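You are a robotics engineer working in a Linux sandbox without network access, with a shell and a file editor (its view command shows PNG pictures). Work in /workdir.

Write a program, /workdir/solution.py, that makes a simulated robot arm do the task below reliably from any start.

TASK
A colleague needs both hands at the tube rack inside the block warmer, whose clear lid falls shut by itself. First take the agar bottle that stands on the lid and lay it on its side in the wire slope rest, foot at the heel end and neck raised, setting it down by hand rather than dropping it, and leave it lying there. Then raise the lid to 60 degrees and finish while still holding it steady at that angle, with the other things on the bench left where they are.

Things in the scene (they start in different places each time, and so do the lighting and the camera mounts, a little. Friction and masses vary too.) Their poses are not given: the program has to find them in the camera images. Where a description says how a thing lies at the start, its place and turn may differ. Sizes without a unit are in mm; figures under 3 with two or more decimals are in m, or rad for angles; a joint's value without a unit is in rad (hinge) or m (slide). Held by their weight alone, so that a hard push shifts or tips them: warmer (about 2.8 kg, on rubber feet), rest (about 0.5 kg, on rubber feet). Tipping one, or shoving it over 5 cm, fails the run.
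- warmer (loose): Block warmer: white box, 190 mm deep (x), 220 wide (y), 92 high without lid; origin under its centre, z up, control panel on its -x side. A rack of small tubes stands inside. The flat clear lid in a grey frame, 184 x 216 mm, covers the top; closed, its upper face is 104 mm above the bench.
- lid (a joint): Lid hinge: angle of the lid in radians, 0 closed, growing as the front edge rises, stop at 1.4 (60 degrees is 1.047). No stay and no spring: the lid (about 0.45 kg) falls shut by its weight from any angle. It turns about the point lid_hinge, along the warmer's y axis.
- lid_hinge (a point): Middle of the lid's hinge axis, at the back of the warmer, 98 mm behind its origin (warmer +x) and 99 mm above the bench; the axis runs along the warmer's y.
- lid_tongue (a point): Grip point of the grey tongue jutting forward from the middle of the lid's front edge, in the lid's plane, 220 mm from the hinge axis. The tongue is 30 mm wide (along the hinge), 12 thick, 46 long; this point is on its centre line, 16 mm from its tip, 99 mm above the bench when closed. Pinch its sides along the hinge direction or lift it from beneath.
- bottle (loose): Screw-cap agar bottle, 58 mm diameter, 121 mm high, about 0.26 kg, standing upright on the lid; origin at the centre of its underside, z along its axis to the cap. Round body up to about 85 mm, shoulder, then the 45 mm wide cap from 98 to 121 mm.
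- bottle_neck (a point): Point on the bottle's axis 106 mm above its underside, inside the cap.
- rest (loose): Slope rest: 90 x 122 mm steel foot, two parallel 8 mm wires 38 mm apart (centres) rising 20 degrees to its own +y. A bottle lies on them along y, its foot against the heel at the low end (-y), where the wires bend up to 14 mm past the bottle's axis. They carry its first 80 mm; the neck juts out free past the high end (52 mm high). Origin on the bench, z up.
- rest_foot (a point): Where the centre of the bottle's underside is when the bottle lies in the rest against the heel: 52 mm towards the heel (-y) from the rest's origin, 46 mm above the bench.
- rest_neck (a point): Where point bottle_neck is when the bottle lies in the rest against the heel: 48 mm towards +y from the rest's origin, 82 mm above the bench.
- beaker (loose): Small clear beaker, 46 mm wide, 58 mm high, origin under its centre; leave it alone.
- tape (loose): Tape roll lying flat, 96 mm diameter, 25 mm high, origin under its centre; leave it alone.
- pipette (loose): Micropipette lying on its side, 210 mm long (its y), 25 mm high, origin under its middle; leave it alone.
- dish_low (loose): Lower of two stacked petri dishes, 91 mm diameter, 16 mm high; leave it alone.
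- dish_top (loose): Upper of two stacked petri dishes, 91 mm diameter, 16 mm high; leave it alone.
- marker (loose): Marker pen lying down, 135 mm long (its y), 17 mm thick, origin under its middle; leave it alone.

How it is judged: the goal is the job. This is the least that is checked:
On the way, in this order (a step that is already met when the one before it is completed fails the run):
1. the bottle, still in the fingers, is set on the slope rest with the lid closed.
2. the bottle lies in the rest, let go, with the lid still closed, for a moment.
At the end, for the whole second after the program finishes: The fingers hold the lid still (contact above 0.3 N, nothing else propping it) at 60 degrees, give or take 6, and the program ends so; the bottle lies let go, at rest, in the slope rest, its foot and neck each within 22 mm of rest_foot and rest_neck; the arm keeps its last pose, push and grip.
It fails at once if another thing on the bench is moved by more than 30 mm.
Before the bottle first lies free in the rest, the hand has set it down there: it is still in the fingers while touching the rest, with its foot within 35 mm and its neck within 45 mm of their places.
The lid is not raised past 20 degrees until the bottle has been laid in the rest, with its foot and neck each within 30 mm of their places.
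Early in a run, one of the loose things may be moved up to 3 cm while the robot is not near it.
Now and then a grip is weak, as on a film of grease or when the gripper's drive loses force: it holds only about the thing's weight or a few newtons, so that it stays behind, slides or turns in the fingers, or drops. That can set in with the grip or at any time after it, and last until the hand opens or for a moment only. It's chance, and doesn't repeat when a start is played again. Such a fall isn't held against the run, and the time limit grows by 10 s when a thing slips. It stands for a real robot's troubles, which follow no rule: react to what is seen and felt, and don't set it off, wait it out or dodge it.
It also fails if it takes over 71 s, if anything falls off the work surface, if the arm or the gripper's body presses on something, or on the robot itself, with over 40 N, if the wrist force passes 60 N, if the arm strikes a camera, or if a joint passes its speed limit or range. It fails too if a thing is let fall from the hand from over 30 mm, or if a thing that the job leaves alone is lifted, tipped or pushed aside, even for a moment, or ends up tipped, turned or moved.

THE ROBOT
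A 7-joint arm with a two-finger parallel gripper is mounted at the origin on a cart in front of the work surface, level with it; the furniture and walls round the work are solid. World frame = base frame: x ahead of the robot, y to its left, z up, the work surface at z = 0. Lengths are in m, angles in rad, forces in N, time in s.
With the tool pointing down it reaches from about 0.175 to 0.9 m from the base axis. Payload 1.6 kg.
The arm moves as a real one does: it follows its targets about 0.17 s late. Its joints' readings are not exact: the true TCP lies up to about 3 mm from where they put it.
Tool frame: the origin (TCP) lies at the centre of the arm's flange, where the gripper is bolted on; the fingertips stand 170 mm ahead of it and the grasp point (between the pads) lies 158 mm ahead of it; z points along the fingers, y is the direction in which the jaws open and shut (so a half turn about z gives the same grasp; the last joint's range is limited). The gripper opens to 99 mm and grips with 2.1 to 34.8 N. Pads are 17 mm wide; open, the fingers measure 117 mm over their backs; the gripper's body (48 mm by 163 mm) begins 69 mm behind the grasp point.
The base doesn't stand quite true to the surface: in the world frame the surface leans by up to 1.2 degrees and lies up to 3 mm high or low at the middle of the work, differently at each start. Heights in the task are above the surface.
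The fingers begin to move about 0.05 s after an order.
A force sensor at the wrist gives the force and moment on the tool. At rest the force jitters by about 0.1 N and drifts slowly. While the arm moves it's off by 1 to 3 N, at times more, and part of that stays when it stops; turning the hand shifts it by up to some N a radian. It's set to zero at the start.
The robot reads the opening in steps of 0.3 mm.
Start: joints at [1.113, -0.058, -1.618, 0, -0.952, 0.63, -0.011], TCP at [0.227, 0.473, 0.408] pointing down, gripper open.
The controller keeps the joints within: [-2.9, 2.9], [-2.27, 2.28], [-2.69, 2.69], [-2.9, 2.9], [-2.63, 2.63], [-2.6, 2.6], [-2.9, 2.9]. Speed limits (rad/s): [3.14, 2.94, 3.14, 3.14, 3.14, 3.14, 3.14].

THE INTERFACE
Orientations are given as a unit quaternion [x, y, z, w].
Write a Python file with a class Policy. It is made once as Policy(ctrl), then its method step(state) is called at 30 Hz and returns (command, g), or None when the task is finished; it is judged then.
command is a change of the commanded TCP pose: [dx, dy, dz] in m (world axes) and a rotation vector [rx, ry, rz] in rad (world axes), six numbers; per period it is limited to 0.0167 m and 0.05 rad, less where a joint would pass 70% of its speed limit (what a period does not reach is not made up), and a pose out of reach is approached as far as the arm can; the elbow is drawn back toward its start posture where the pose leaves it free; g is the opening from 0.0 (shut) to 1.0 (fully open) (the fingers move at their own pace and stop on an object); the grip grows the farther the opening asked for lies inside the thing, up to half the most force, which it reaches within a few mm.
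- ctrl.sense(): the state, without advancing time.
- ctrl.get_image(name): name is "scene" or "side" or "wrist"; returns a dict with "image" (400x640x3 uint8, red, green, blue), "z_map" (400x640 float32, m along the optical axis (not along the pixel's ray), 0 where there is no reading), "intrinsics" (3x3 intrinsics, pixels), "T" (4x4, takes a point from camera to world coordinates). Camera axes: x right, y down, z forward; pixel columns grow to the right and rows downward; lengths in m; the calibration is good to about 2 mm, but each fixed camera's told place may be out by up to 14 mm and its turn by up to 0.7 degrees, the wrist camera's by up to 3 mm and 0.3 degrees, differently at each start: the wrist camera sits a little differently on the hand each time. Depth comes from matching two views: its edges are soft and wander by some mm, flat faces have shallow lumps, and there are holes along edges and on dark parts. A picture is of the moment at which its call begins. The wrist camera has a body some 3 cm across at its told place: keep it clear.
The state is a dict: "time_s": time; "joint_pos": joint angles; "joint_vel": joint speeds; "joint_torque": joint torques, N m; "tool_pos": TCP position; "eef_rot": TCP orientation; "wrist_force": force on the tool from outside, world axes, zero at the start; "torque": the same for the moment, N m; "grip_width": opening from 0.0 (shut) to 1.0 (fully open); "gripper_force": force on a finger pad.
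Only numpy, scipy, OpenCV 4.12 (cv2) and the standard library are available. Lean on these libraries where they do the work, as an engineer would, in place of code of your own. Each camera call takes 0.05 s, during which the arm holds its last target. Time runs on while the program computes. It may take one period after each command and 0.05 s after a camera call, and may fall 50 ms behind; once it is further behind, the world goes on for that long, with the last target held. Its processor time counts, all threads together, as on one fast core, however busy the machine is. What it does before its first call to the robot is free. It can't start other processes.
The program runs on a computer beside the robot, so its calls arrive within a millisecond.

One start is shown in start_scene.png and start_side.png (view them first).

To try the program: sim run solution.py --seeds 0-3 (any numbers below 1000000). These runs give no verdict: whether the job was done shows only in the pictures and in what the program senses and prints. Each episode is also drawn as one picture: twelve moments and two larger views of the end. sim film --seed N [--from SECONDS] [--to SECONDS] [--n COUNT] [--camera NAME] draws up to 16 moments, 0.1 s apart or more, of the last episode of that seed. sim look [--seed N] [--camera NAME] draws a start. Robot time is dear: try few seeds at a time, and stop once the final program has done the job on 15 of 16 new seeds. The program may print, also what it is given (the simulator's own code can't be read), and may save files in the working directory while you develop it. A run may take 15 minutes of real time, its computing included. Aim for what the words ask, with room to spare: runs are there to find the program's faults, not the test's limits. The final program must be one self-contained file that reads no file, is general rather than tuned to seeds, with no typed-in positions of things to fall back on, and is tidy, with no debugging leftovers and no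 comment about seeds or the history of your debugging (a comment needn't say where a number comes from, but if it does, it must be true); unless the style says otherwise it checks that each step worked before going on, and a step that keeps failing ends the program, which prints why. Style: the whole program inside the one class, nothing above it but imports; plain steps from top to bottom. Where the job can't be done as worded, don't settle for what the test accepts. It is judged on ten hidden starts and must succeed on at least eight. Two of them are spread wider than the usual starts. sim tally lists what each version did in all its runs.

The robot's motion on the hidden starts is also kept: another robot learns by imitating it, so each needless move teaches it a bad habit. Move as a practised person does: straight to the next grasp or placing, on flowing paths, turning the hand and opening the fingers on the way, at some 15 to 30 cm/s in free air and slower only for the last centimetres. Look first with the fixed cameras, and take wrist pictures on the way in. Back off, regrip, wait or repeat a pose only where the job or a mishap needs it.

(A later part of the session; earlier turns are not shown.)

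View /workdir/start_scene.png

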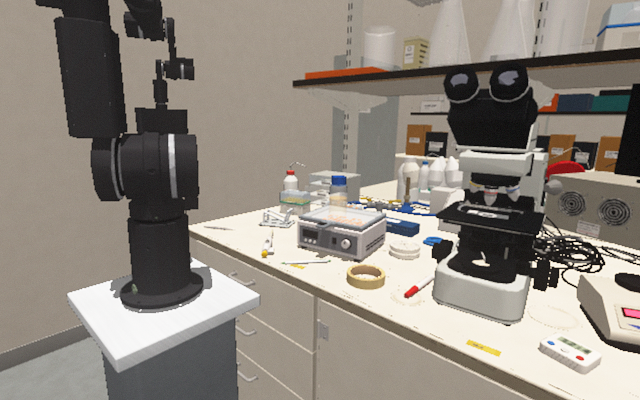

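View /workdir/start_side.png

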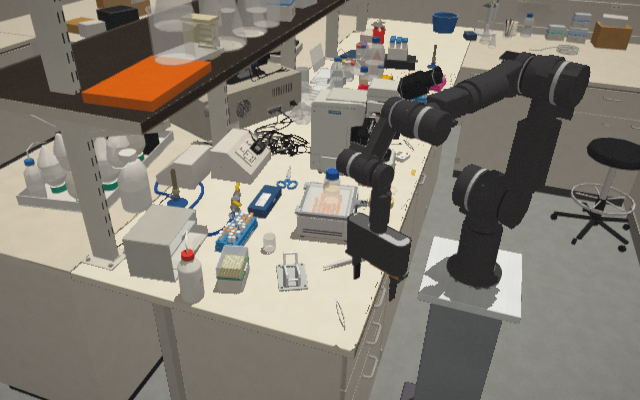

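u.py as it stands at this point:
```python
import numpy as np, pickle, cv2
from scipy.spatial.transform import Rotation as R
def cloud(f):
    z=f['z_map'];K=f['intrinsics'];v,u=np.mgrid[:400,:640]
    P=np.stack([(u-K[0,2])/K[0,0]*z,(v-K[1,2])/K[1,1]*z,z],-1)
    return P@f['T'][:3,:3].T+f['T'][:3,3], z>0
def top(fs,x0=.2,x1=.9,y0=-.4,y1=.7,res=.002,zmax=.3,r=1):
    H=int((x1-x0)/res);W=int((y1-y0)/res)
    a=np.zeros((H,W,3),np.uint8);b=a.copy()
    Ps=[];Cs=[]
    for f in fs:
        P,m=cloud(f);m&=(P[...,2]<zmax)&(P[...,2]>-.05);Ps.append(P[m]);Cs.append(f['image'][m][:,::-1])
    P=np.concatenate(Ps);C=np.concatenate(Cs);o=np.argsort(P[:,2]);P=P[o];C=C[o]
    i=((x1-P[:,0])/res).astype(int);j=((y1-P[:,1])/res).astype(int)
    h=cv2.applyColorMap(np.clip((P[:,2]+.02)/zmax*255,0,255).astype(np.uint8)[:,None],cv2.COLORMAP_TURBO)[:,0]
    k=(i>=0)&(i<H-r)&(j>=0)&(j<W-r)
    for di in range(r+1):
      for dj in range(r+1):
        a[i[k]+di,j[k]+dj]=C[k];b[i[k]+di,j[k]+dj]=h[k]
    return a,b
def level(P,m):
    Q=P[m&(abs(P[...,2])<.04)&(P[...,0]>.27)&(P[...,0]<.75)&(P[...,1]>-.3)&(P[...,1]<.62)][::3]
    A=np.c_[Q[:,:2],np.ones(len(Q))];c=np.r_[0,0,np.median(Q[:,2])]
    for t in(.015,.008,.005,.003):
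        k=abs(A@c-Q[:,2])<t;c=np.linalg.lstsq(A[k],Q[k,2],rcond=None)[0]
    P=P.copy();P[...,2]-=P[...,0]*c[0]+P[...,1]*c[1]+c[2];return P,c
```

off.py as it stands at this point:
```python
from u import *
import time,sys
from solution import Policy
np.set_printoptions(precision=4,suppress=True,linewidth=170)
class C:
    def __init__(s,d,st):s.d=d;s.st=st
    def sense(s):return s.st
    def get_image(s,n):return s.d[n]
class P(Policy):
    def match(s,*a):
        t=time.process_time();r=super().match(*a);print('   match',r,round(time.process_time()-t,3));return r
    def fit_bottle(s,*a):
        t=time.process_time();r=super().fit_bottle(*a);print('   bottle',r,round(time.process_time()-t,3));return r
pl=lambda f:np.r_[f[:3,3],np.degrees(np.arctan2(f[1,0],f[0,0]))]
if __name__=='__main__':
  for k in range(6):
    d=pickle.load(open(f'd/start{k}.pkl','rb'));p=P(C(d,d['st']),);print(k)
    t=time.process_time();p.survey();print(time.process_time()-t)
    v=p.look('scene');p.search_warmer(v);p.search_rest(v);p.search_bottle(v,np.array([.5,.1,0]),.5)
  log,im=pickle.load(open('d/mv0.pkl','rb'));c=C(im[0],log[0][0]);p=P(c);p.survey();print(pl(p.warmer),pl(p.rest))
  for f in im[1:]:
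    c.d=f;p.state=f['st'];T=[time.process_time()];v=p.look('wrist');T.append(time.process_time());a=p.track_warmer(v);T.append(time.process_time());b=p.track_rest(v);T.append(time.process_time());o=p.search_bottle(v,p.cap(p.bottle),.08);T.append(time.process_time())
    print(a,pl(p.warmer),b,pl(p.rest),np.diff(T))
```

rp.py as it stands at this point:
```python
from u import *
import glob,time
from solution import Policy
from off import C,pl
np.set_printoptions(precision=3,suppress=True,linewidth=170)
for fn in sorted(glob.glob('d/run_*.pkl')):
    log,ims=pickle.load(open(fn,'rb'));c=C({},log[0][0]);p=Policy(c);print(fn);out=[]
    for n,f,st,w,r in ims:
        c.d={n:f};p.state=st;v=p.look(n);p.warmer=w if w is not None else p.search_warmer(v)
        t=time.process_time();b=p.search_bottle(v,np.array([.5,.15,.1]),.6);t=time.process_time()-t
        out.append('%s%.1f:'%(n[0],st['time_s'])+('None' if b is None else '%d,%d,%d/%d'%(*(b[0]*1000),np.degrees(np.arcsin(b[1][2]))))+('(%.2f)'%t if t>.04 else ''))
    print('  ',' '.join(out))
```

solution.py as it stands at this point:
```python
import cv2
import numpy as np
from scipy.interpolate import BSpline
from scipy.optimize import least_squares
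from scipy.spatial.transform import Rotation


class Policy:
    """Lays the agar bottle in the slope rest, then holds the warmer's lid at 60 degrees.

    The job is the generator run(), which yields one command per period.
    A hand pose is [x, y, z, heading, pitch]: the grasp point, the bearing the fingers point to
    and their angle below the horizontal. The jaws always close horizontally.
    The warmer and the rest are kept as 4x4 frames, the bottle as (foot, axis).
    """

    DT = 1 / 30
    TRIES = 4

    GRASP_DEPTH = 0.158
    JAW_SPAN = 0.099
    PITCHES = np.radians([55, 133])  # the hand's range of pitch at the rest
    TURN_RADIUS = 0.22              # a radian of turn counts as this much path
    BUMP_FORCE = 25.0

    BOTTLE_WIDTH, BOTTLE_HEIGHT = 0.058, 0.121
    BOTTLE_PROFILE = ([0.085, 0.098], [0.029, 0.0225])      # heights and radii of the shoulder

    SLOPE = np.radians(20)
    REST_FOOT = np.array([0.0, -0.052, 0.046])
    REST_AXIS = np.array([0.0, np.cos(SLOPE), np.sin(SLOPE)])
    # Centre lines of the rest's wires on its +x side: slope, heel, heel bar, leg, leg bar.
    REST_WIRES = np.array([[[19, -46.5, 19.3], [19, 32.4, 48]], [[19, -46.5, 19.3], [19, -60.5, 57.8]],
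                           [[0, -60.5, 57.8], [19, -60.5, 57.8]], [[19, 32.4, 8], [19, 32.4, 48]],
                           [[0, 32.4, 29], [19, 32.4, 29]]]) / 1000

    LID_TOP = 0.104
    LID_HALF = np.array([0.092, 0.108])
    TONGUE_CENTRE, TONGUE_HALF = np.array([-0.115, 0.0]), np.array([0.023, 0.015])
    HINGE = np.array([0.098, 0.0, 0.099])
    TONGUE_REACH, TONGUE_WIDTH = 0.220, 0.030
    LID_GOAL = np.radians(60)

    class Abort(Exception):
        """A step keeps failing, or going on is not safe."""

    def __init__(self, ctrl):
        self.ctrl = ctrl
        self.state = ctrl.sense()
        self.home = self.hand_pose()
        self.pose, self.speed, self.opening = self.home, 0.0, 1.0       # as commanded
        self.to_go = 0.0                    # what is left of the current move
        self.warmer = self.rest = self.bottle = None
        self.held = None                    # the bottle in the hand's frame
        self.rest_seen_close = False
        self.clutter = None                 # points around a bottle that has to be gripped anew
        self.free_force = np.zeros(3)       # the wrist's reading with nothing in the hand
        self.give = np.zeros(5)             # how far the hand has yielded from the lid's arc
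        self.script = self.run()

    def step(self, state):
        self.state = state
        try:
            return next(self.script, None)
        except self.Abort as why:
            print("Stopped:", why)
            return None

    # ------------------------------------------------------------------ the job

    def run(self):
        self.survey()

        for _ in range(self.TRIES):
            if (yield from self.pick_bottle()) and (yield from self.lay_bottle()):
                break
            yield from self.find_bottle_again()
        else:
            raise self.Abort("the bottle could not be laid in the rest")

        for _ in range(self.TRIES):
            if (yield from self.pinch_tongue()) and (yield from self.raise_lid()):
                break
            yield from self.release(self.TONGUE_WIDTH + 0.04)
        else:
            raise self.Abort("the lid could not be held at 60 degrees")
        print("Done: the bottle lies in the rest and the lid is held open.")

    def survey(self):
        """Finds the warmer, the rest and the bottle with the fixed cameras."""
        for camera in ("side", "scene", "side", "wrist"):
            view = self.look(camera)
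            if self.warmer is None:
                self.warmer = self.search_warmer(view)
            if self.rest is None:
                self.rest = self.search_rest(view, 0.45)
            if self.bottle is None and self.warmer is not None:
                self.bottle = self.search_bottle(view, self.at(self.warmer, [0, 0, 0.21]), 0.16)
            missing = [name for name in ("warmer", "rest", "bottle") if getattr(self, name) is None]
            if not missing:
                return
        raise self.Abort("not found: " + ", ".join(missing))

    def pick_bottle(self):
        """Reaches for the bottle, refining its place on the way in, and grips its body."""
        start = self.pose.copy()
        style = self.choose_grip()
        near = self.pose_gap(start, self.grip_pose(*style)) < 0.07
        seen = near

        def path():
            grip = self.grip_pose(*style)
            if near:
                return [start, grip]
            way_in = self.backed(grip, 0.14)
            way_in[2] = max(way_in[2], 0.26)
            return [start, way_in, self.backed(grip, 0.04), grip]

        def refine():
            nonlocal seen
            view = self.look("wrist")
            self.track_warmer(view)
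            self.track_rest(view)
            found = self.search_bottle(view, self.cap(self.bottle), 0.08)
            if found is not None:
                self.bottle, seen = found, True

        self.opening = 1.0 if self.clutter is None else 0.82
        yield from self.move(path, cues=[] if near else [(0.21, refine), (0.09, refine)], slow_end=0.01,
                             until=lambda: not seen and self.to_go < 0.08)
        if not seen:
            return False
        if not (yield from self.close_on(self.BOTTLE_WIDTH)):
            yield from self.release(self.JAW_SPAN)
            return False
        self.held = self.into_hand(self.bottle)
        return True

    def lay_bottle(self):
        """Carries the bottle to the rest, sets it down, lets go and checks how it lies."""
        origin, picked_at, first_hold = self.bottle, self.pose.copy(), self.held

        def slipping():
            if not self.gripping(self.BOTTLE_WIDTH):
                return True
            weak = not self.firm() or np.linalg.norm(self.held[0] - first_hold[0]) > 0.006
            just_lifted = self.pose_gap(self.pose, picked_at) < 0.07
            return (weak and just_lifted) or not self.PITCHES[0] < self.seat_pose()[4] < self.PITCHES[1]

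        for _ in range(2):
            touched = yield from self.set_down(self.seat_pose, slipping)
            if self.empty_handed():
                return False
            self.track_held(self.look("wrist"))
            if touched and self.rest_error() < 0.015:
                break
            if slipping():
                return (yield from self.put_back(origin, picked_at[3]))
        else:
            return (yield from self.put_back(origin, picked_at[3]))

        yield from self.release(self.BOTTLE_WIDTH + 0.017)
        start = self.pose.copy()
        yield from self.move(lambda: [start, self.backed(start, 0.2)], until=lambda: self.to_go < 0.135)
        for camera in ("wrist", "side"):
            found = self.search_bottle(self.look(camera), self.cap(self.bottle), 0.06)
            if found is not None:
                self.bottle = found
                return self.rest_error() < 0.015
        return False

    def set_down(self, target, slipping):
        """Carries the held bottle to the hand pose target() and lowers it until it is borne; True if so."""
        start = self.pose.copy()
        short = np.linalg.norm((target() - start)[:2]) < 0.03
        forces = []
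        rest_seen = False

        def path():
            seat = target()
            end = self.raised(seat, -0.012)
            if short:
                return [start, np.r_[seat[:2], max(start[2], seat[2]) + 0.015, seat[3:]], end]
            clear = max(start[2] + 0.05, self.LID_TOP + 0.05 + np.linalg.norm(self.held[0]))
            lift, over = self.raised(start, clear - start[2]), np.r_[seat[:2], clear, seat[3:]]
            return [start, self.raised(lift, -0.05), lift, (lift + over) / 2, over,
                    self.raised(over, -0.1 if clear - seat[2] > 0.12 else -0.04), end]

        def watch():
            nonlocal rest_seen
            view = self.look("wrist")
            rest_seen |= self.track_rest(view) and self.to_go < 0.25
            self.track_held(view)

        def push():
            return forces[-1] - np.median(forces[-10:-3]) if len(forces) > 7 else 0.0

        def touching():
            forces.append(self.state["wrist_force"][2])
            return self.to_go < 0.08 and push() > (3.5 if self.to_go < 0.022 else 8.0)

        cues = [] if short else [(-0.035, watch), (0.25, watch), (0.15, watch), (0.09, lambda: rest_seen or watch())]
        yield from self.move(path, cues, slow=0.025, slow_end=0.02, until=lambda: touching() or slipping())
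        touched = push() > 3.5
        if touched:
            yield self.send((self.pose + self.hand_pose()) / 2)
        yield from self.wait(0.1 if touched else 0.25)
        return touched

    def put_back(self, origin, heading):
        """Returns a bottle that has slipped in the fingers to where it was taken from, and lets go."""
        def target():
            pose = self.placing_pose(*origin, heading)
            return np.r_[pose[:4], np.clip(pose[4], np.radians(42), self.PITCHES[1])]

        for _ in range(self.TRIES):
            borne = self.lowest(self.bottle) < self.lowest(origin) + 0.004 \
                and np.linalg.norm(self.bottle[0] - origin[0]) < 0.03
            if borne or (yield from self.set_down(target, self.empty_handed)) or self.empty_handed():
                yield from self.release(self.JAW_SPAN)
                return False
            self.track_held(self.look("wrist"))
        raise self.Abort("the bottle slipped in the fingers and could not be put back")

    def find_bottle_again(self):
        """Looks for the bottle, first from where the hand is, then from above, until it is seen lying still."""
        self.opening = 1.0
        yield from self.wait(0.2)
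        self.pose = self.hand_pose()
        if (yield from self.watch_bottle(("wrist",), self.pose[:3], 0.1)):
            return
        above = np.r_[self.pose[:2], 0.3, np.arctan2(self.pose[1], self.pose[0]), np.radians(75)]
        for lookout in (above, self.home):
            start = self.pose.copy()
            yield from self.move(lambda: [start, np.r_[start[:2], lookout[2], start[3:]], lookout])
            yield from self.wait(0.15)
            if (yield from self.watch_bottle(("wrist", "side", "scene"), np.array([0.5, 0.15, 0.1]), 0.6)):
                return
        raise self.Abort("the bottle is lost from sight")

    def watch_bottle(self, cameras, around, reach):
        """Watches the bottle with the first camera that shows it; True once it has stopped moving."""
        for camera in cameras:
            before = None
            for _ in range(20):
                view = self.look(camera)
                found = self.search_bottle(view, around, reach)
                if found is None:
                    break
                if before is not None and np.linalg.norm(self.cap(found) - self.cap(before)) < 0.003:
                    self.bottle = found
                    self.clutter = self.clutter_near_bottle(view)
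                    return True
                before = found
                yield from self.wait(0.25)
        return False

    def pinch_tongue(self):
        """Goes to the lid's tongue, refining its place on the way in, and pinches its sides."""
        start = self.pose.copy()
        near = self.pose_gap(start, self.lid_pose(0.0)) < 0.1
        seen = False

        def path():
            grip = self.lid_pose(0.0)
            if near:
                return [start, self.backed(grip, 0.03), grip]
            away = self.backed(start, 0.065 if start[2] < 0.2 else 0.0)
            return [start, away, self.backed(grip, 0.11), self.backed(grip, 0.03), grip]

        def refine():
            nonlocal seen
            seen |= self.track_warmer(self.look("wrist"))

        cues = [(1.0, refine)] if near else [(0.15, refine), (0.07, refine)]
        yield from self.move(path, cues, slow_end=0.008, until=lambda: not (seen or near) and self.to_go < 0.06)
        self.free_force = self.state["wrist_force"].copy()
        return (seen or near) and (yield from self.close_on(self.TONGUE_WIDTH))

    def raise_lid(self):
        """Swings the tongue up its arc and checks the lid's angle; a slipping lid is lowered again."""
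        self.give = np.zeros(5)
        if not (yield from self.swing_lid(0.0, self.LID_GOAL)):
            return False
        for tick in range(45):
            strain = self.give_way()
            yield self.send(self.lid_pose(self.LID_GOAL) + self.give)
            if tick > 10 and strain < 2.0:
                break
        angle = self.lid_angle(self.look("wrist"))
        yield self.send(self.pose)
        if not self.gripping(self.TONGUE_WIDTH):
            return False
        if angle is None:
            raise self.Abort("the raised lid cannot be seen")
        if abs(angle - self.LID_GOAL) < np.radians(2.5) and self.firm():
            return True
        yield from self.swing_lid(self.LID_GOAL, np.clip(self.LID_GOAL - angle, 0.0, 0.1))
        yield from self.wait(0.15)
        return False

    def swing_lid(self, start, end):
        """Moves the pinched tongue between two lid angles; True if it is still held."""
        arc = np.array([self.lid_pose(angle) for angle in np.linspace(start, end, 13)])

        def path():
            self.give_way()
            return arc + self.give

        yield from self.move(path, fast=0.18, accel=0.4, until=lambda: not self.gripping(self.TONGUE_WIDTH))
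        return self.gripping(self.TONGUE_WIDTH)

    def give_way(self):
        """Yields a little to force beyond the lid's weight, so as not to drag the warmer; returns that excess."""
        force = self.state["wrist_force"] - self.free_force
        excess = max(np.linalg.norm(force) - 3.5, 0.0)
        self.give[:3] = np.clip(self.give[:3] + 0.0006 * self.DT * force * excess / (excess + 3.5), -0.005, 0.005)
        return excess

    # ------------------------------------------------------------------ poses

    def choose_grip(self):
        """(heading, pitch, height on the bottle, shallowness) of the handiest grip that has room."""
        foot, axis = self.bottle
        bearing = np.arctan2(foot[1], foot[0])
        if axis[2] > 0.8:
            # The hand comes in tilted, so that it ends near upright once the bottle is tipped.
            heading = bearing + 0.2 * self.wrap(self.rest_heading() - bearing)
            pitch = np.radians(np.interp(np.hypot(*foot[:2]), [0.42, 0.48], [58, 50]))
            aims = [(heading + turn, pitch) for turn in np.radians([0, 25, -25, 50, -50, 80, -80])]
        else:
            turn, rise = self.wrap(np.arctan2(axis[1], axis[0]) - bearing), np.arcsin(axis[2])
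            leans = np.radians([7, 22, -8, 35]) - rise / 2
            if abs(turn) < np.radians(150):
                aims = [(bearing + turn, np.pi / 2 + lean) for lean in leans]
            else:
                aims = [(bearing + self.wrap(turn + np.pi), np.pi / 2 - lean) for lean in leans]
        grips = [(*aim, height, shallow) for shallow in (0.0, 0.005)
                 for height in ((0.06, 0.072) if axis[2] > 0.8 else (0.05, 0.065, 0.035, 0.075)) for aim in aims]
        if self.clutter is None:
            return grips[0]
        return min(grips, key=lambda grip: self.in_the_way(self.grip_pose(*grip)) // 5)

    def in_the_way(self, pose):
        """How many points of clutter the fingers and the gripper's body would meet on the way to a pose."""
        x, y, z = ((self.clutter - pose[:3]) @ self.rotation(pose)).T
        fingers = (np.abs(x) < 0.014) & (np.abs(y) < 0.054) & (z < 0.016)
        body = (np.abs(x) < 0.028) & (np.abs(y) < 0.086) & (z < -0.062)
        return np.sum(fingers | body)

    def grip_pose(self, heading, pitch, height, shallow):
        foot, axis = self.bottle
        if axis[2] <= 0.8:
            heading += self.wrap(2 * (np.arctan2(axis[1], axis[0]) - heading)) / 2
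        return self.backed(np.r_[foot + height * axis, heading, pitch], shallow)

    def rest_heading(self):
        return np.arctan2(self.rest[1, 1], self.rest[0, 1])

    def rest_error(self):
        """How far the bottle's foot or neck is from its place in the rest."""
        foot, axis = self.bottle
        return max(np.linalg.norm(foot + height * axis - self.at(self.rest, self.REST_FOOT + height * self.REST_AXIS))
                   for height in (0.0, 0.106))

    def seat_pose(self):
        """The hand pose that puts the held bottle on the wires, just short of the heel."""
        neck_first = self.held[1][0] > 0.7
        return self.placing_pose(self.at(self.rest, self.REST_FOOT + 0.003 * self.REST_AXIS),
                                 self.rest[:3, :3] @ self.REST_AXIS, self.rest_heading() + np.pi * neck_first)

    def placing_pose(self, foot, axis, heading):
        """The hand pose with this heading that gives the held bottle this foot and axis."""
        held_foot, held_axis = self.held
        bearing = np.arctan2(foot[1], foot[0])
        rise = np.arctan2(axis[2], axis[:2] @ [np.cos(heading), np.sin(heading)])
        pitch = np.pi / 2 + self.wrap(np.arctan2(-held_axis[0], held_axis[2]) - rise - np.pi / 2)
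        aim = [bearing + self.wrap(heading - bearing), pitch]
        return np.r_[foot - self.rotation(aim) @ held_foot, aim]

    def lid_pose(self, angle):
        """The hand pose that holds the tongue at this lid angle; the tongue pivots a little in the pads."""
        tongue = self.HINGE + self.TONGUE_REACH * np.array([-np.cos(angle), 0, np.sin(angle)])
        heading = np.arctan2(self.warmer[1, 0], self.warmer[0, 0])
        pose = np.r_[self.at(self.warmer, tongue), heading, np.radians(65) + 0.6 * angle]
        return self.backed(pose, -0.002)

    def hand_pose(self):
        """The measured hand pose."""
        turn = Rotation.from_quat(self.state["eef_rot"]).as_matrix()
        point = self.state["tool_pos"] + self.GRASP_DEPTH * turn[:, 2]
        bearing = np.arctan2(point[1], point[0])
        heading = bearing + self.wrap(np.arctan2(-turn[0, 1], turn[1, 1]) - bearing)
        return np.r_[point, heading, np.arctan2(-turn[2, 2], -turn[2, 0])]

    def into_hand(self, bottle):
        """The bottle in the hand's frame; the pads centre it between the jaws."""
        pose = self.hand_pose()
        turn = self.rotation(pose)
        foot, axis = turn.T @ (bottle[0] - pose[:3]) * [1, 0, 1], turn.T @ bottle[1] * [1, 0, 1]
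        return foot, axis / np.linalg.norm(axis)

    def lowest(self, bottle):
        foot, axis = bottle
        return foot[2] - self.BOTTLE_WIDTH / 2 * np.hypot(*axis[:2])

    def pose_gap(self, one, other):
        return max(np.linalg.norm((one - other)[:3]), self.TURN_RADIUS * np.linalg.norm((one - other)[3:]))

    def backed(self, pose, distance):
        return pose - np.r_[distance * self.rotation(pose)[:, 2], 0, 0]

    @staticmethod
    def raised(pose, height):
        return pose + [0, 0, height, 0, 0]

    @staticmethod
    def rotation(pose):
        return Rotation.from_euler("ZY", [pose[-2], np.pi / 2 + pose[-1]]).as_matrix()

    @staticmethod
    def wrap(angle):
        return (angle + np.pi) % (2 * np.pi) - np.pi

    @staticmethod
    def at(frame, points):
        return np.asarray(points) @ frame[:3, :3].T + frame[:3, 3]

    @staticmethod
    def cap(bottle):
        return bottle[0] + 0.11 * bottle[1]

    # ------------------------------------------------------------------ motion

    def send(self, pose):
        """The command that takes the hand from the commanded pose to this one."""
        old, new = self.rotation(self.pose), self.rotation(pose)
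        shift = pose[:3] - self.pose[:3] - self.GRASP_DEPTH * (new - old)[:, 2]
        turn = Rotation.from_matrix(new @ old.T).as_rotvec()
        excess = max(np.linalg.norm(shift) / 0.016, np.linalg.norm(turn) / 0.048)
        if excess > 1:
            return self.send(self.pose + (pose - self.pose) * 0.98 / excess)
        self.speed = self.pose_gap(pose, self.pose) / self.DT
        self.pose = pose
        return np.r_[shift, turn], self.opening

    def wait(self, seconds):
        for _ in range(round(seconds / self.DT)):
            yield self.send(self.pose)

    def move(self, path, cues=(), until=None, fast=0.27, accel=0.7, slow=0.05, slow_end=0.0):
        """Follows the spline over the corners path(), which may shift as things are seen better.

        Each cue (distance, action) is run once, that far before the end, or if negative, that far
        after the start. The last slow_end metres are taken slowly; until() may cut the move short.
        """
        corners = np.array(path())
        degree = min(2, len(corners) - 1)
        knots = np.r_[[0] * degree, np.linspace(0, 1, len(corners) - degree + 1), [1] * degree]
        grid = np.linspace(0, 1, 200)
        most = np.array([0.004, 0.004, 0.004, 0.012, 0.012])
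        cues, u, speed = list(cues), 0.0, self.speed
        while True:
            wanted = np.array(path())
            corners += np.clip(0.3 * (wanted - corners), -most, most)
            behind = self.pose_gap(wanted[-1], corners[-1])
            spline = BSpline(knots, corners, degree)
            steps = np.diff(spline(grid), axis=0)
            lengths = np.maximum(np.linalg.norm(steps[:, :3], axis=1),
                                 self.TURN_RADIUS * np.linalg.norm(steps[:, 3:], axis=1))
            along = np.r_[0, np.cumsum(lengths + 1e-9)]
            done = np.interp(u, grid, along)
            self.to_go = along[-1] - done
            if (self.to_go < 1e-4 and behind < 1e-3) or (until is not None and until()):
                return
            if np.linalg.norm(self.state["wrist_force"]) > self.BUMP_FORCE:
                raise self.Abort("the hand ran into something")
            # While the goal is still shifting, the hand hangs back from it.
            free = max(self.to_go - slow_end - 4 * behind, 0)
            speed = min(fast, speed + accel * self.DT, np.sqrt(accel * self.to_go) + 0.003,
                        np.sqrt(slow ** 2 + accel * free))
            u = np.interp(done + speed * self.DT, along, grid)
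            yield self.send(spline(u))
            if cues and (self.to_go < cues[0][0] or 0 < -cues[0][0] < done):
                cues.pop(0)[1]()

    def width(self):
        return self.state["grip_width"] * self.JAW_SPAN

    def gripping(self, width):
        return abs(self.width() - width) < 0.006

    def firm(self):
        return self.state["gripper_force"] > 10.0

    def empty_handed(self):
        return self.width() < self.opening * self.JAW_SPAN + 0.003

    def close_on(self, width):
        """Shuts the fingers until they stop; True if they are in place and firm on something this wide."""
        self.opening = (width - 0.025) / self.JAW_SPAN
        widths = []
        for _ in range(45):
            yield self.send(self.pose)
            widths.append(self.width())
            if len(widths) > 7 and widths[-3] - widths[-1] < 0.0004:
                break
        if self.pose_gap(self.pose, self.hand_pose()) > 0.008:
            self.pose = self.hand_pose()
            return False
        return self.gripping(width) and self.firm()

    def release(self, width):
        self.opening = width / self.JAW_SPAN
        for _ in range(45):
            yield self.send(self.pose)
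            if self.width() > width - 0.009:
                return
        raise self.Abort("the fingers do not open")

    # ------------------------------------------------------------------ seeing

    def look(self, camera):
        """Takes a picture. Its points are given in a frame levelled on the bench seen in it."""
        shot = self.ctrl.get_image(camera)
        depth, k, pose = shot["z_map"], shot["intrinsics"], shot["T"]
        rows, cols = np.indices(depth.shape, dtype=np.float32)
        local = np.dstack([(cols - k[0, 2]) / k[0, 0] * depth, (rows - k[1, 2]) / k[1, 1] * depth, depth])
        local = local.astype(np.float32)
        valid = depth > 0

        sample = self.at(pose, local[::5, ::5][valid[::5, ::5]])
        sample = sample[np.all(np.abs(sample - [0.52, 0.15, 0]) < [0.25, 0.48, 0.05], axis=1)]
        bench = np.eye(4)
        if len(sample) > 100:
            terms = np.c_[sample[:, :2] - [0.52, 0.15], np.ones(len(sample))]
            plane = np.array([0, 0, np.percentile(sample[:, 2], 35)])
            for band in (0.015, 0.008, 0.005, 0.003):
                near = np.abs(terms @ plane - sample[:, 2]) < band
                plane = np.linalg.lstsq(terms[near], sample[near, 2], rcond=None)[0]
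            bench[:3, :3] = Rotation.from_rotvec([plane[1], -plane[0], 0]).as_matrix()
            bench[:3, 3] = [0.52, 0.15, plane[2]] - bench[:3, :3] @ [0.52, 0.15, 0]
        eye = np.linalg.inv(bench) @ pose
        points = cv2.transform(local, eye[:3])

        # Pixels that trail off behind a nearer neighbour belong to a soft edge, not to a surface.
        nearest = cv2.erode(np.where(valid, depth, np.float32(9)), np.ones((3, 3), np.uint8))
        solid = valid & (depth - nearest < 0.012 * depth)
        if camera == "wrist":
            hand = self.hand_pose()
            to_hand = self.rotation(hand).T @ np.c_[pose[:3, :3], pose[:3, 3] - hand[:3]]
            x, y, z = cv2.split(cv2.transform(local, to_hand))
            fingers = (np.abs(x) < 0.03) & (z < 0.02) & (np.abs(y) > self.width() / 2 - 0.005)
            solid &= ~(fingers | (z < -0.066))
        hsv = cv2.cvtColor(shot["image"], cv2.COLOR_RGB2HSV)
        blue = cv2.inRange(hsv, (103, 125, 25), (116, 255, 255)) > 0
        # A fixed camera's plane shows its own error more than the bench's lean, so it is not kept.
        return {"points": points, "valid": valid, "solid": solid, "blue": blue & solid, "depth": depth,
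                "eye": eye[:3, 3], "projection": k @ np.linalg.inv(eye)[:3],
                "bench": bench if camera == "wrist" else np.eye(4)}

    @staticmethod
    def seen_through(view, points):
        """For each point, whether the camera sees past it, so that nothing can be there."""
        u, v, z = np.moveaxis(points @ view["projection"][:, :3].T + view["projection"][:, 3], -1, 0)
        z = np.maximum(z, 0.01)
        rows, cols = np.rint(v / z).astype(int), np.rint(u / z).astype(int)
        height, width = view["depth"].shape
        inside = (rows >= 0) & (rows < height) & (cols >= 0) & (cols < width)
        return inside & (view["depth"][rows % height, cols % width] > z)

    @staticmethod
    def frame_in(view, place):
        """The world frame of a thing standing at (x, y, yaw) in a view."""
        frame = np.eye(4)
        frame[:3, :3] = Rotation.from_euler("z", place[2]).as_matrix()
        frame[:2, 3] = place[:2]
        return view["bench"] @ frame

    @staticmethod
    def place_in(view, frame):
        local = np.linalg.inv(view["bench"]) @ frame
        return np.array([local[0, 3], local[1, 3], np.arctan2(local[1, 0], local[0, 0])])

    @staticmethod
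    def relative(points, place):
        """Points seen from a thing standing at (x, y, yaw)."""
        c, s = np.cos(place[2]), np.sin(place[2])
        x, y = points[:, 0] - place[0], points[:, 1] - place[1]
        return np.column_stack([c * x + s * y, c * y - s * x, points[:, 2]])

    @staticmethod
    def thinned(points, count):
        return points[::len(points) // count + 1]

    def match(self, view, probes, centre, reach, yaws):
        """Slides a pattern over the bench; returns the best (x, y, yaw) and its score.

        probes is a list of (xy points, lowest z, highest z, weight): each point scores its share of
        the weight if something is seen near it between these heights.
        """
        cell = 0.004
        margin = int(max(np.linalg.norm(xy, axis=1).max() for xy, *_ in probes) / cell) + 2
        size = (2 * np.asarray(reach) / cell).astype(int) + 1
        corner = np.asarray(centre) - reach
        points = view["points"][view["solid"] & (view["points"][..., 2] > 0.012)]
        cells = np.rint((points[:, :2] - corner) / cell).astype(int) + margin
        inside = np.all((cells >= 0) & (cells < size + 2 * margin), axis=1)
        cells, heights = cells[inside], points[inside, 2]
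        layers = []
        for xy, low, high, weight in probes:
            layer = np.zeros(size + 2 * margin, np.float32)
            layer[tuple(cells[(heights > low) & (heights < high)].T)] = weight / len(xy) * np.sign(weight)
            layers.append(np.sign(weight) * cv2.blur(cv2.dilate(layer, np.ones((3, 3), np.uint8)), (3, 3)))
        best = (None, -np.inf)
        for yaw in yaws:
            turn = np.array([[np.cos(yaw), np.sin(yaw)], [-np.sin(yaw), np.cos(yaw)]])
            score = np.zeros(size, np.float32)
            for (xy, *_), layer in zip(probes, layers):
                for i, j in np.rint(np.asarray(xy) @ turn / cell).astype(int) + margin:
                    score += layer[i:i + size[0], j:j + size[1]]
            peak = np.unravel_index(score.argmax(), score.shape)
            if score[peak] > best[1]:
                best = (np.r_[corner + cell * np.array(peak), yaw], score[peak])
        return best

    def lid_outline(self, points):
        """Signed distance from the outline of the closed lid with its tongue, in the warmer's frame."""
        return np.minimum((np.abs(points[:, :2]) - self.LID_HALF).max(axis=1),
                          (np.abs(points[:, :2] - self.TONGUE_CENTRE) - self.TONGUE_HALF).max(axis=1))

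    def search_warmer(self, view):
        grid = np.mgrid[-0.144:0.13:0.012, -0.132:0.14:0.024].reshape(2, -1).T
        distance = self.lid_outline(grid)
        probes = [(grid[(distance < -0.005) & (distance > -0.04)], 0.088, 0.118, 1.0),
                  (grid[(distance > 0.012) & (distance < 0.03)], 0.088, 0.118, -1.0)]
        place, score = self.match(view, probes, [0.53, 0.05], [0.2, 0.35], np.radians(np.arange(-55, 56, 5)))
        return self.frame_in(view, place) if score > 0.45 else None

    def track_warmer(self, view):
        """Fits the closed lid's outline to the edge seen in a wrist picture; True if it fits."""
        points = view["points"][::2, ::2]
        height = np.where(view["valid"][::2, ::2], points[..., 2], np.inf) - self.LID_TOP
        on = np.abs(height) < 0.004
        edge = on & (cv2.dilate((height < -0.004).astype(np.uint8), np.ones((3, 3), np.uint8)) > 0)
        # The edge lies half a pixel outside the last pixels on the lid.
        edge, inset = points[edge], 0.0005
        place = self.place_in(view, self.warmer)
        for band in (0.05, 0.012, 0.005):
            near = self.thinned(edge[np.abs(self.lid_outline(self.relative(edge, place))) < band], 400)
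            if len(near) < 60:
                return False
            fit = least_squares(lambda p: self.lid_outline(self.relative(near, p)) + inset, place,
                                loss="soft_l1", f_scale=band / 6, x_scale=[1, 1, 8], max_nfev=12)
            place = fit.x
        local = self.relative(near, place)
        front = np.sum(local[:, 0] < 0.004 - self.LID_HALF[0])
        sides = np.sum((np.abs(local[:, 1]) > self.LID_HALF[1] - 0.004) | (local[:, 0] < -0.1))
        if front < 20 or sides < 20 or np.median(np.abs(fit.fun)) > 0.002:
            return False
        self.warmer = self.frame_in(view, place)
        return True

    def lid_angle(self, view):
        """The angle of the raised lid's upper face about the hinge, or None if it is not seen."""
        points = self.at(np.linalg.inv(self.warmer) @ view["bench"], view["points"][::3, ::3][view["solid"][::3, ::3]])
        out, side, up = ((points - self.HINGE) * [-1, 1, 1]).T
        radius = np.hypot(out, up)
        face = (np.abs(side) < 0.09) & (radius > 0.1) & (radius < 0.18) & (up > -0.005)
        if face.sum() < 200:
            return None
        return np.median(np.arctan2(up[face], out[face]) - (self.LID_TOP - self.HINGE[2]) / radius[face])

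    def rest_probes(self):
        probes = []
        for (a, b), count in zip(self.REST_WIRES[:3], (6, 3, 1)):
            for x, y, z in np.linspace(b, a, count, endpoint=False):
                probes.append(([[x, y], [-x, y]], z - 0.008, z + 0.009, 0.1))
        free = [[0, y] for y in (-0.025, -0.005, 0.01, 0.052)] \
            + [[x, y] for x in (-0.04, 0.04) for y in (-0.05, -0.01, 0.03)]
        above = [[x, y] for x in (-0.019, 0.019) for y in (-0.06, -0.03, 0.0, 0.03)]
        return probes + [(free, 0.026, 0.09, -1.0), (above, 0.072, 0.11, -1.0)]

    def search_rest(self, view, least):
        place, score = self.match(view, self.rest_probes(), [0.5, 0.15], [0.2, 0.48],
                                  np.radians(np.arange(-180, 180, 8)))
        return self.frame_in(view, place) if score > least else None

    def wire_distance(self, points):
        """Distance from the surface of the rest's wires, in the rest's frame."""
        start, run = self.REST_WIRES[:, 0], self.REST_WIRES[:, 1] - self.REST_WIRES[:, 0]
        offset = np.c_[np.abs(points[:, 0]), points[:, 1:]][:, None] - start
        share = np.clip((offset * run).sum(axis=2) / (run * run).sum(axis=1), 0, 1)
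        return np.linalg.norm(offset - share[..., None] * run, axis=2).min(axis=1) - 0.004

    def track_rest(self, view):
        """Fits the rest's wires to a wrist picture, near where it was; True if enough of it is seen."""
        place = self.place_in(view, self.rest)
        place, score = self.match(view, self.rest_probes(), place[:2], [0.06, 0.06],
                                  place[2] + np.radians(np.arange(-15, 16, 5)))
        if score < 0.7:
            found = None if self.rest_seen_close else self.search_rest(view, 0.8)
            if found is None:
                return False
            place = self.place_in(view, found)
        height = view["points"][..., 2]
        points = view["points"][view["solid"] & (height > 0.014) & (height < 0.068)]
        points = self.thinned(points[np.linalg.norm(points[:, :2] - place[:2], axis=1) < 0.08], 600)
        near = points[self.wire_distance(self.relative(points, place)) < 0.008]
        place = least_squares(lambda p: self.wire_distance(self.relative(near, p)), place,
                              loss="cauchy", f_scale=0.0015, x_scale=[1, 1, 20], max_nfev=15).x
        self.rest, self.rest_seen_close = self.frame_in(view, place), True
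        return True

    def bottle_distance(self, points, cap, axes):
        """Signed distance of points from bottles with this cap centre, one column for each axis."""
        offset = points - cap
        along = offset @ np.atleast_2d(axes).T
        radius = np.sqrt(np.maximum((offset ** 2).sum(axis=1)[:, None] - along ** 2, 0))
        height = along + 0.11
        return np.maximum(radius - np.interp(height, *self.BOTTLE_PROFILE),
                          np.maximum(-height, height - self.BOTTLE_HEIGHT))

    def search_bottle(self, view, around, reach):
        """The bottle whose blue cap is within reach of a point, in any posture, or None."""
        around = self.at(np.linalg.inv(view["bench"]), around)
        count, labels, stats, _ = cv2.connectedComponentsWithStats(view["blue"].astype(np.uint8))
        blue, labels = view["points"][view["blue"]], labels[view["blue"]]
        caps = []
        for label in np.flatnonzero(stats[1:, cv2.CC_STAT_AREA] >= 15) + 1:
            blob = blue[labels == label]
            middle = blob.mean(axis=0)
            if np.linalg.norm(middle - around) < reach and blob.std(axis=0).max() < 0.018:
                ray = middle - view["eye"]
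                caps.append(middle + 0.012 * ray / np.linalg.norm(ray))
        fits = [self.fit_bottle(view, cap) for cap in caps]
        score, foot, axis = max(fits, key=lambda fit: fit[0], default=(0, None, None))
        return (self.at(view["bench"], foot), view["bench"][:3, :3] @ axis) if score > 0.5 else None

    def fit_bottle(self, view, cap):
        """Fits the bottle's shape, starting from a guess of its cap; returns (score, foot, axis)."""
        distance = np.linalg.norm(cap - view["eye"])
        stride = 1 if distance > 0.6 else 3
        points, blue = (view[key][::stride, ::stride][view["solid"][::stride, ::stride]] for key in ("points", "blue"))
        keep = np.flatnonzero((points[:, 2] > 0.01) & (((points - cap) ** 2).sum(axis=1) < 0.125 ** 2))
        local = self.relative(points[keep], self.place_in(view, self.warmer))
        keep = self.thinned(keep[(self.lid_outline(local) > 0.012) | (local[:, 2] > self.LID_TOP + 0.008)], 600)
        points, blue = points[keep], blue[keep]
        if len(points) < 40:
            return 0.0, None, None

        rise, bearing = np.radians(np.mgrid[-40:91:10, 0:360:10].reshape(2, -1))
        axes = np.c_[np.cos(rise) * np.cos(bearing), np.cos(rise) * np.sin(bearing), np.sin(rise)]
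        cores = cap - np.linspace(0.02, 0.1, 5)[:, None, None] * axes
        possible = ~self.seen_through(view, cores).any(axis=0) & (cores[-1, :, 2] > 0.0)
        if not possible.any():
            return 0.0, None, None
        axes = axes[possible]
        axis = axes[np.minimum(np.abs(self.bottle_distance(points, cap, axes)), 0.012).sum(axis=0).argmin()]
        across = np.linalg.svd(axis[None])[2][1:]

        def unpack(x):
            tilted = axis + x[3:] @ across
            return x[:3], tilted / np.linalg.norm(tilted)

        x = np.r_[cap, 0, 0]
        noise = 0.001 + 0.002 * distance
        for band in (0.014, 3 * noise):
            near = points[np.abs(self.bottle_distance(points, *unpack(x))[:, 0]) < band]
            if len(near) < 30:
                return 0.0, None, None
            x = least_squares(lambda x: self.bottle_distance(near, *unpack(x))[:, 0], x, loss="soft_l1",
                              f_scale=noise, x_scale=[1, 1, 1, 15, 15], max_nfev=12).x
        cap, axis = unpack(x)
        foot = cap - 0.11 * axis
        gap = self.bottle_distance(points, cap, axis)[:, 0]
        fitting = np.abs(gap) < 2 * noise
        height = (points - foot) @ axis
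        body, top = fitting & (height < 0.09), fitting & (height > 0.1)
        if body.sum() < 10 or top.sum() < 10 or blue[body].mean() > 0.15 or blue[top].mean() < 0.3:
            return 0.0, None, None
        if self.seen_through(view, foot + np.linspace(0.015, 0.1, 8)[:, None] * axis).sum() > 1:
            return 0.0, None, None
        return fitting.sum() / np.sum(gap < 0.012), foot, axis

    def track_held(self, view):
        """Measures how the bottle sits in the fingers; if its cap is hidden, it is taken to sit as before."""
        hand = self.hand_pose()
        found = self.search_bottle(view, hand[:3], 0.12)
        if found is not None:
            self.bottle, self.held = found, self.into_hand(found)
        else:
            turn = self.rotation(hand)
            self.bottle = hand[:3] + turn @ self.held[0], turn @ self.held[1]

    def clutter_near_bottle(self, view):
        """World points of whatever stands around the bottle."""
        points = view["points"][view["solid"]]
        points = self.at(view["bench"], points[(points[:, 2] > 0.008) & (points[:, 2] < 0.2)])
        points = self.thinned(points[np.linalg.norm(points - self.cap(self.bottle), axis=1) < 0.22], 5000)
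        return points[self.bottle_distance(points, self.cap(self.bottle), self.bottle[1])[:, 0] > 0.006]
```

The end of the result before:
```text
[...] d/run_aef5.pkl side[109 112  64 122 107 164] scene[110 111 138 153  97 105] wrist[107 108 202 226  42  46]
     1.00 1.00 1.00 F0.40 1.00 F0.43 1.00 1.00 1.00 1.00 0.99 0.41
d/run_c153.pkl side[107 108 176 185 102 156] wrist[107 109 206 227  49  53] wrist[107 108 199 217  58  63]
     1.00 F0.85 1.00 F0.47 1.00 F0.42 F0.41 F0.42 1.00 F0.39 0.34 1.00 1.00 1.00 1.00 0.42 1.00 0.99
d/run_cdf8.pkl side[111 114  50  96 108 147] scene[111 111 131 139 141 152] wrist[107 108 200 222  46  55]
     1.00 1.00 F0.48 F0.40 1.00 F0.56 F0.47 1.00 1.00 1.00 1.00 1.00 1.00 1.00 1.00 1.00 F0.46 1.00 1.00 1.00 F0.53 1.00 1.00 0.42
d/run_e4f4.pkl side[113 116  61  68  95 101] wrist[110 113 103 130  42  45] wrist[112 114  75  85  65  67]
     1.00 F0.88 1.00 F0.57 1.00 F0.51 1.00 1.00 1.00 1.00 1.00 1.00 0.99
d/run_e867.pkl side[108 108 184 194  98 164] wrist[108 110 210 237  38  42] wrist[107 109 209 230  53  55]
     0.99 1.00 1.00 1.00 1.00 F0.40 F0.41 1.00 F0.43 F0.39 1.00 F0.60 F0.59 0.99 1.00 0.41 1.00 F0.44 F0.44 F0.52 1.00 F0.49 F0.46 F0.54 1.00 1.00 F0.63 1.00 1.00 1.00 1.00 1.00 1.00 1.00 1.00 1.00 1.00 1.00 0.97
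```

```bash
cd /workdir; python3 - <<'E'
s=open('solution.py').read()
def rep(a,b):
    global s
    assert s.count(a)==1,a
    s=s.replace(a,b)
rep('''        blue = cv2.inRange(hsv, (103, 125, 25), (116, 255, 255)) > 0
''','''        blueness = hsv[..., 1] * (solid & (cv2.inRange(hsv, (102, 0, 25), (120, 255, 255)) > 0))
''')
rep('"blue": blue & solid,','"blueness": blueness,')
a=s.index("    def search_bottle");b=s.index("        distance = np.linalg.norm(cap - view")
s=s[:a]+'''    def search_bottle(self, view, around, reach):
        """The bottle whose blue cap is within reach of a point, in any posture, or None."""
        around = self.at(np.linalg.inv(view["bench"]), around)
        for saturation in (125, 80, 45):        # glare can wash the cap's colour out
            blue = view["blueness"] > saturation
            _, labels, stats, _ = cv2.connectedComponentsWithStats(blue.astype(np.uint8))
            points, labels = view["points"][blue], labels[blue]
            caps = []
            for label in np.flatnonzero(stats[1:, cv2.CC_STAT_AREA] >= 15) + 1:
                blob = points[labels == label]
                middle, spread = blob.mean(axis=0), blob.std(axis=0).max()
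                if np.linalg.norm(middle - around) < reach and 0.005 < spread < 0.018:
                    ray = middle - view["eye"]
                    caps.append(middle + 0.012 * ray / np.linalg.norm(ray))
            fits = [self.fit_bottle(view, blue, cap) for cap in caps]
            score, foot, axis = max(fits, key=lambda fit: fit[0], default=(0.0, None, None))
            if score > 0.92:
                return self.at(view["bench"], foot), view["bench"][:3, :3] @ axis
        return None

    def fit_bottle(self, view, blue, cap):
        """Fits the bottle's shape, starting from a guess of its cap; returns (score, foot, axis)."""
'''+s[b:]
rep('''        points, blue = (view[key][::stride, ::stride][view["solid"][::stride, ::stride]] for key in ("points", "blue"))
''','''        solid = view["solid"][::stride, ::stride]
        points, blue = view["points"][::stride, ::stride][solid], blue[::stride, ::stride][solid]
''')
rep('''        for camera in ("side", "scene", "side", "wrist"):
            view = self.look(camera)
            if self.warmer is None:
                self.warmer = self.search_warmer(view)
            if self.rest is None:
                self.rest = self.search_rest(view, 0.45)
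            if self.bottle is None and self.warmer is not None:
                self.bottle = self.search_bottle(view, self.at(self.warmer, [0, 0, 0.21]), 0.16)
            missing = [name for name in ("warmer", "rest", "bottle") if getattr(self, name) is None]
            if not missing:
                return
        raise self.Abort("not found: " + ", ".join(missing))
''','''        best = -np.inf
        for camera in ("side", "scene") * 2:
            view = self.look(camera)
            rest, score = self.search_rest(view)
            if score > best:        # a poor match is put right by the wrist camera on the way in
                self.rest, best = rest, score
            if self.warmer is None:
                self.warmer = self.search_warmer(view)
            if self.warmer is not None:
                self.bottle = self.search_bottle(view, self.at(self.warmer, [0, 0, 0.21]), 0.16)
            if self.bottle is not None:
                return
        raise self.Abort("the warmer is not found" if self.warmer is None else "the bottle is not found")
''')
rep("def search_rest(self, view, least):",'''def search_rest(self, view):
        """The frame that best matches the rest anywhere on the bench, and its score."""''')
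rep("return self.frame_in(view, place) if score > least else None","return self.frame_in(view, place), score")
rep('''            found = None if self.rest_seen_close else self.search_rest(view, 0.8)
            if found is None:
                return False
''','''            found, score = (None, 0.0) if self.rest_seen_close else self.search_rest(view)
            if score < 0.8:
                return False
''')
rep('''        def push():
''','''        def last_look():
            if not rest_seen:
                watch()
            if not self.rest_seen_close:
                raise self.Abort("the rest is not found")

        def push():
''')
rep("(0.09, lambda: rest_seen or watch())","(0.09, last_look)")
rep("slow=0.025, slow_end=0.02,","slow=0.02, slow_end=0.018,")
rep("self.LID_TOP + 0.05 + np.linalg.norm(self.held[0]))","self.LID_TOP + 0.045 + np.linalg.norm(self.held[0]))")
rep("clear = max(start[2] + 0.05,","clear = max(start[2] + 0.045,")
rep("self.raised(lift, -0.05), lift","self.raised(lift, -0.045), lift")
rep('''        return self.width() < self.opening * self.JAW_SPAN + 0.003''','''        return self.width() < self.opening * self.JAW_SPAN + 0.003 or self.state["gripper_force"] < 0.1''')
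rep('''            if not self.gripping(self.BOTTLE_WIDTH):
                return True
''','''            if self.empty_handed() or not self.gripping(self.BOTTLE_WIDTH):
                return True
''')
rep('''        if found is not None:
            self.bottle, self.held = found''','''        if found is not None and self.bottle_distance(hand[None, :3], self.cap(found), found[1])[0, 0] < 0.012:
            self.bottle, self.held = found''')
a=s.index("    def pinch_tongue");b=s.index("    def give_way")
s=s[:a]+'''    def pinch_tongue(self):
        """Goes to the lid's tongue, refining its place on the way in, and pinches its sides."""
        start = self.pose.copy()
        near = self.pose_gap(start, self.lid_pose(0.0)) < 0.08
        seen = near

        def path():
            grip = self.lid_pose(0.0)
            if near:
                return [start, grip]
            away = self.backed(start, 0.065 if start[2] < 0.2 else 0.0)
            return [start, away, self.backed(grip, 0.11), self.backed(grip, 0.03), grip]

        def refine():
            nonlocal seen
            seen |= self.track_warmer(self.look("wrist"))

        if near:
            refine()
        yield from self.move(path, cues=[] if near else [(0.15, refine), (0.07, refine)], slow_end=0.008,
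                             until=lambda: not seen and self.to_go < 0.06)
        self.free_force = self.state["wrist_force"].copy()
        return seen and (yield from self.close_on(self.TONGUE_WIDTH))

    def raise_lid(self):
        """Swings the tongue up its arc and checks the lid's angle; a slipping lid is lowered again."""
        def lost():
            return self.empty_handed() or not self.gripping(self.TONGUE_WIDTH)

        self.give = np.zeros(5)
        reached = yield from self.swing_lid(0.0, self.LID_GOAL, until=lambda: lost() or not self.firm())
        for tick in range(45):
            strain = self.give_way()
            yield self.send(self.lid_pose(reached) + self.give)
            if lost() or (tick > 10 and strain < 2.0):
                break
        if lost():
            return False
        angle = self.lid_angle(self.look("wrist"))
        yield self.send(self.pose)
        if angle is None:
            raise self.Abort("the raised lid cannot be seen")
        if abs(angle - self.LID_GOAL) < np.radians(2.5) and self.firm() and not lost():
            return True
        yield from self.swing_lid(reached, np.clip(reached - angle, 0.0, 0.1), until=lost)
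        yield from self.wait(0.15)
        return False

    def swing_lid(self, start, end, until):
        """Moves the pinched tongue from one lid angle towards another; returns the angle it got to."""
        arc = np.array([self.lid_pose(angle) for angle in np.linspace(start, end, 13)])

        def path():
            self.give_way()
            return arc + self.give

        yield from self.move(path, until=until, fast=0.18, accel=0.4)
        return end - np.sign(end - start) * self.to_go / self.TONGUE_REACH

'''+s[b:]
open('solution.py','w').write(s)
E
cat > rp3.py <<'E'
from u import *
import glob,time
from solution import Policy
from off import C,pl
for fn in sorted(glob.glob('d/run_*.pkl')):
    log,ims=pickle.load(open(fn,'rb'));c=C({},log[0][0]);p=Policy(c);o=[]
    for i,(n,f,st,w,r) in enumerate(ims):
        res=[]
        for haze in(0,.25):
            g=dict(f);g['image']=(f['image']*(1-haze)+haze*np.array([235,225,205])).astype(np.uint8)
            c.d={n:g};p.state=st;v=p.look(n);p.warmer=w if w is not None else p.search_warmer(v)
            res.append(p.search_bottle(v,np.array([.5,.15,.1]),.6))
        a,b=res
        o.append(n[0]+''.join('-' if x is None else 'F' if x[0][0]>.7 else '+' for x in res)+('!' if a and b and np.linalg.norm(a[0]-b[0])>.005 else ''))
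    print(fn,*o)
E
OMP_NUM_THREADS=1 python3 rp3.py
```

```text
d/run_01d0.pkl s++ w++ w++ w++ w++ w++ w++ w++ w++ w++ w-- w--
d/run_0c69.pkl s++ w++ w++ w++ w++ w++ w++ w++ w++ w++ w++ w++ w++ w-- w-- w--
d/run_0e81.pkl s++ w++ w++ w++ w++ w++ w++ w++ w++ w++ w++ w++ w++ w++ w++ w++ w++ w++ w++ w++ w++ w++ w-- w++ w-- w++
d/run_2235.pkl s++ w++ w++ w++ w++ w++ w++ w++ w++ w-- w-- w--
d/run_625c.pkl s++ w++ w++ w++ w++ w++ w++ w++ w++ w-- w++
d/run_6761.pkl s++ s++ w++ w++ w++ w++ w++ w++ w-- w-- s-- s-- w-- s-F s-- s-- s--
d/run_8d65.pkl s++ w++ w++ w++ w++ w++ w++ w++ w++ w++ w-- w++
d/run_99ff.pkl s++ w++ w++ w++ w++ w++ w++ w++ w++ w++ w++ w++
d/run_aef5.pkl s++ s++ w++ w++ w++ w++ w++ w++ w++ w++ w-- w-- w--
d/run_c153.pkl s++ w++ w++ w++ w++ w++ w++ w++ w++ w-- w++
d/run_cdf8.pkl s+- s++ w++ w++ w++ w++ w++ w++ w++ w++ w++ w++ w++ w++ w++ w++ w++ w++ w-- w-- w-- w-- w--
d/run_e4f4.pkl s++ w++ w++ w++ w++ w++ w++ w++ w++ w-- w-- w--
d/run_e867.pkl s++ w++ w++ w++ w++ w++ w++ w++ w++ s++ w++ w++ w++ w++ w++ w++ w++ w++ w-- w--
```

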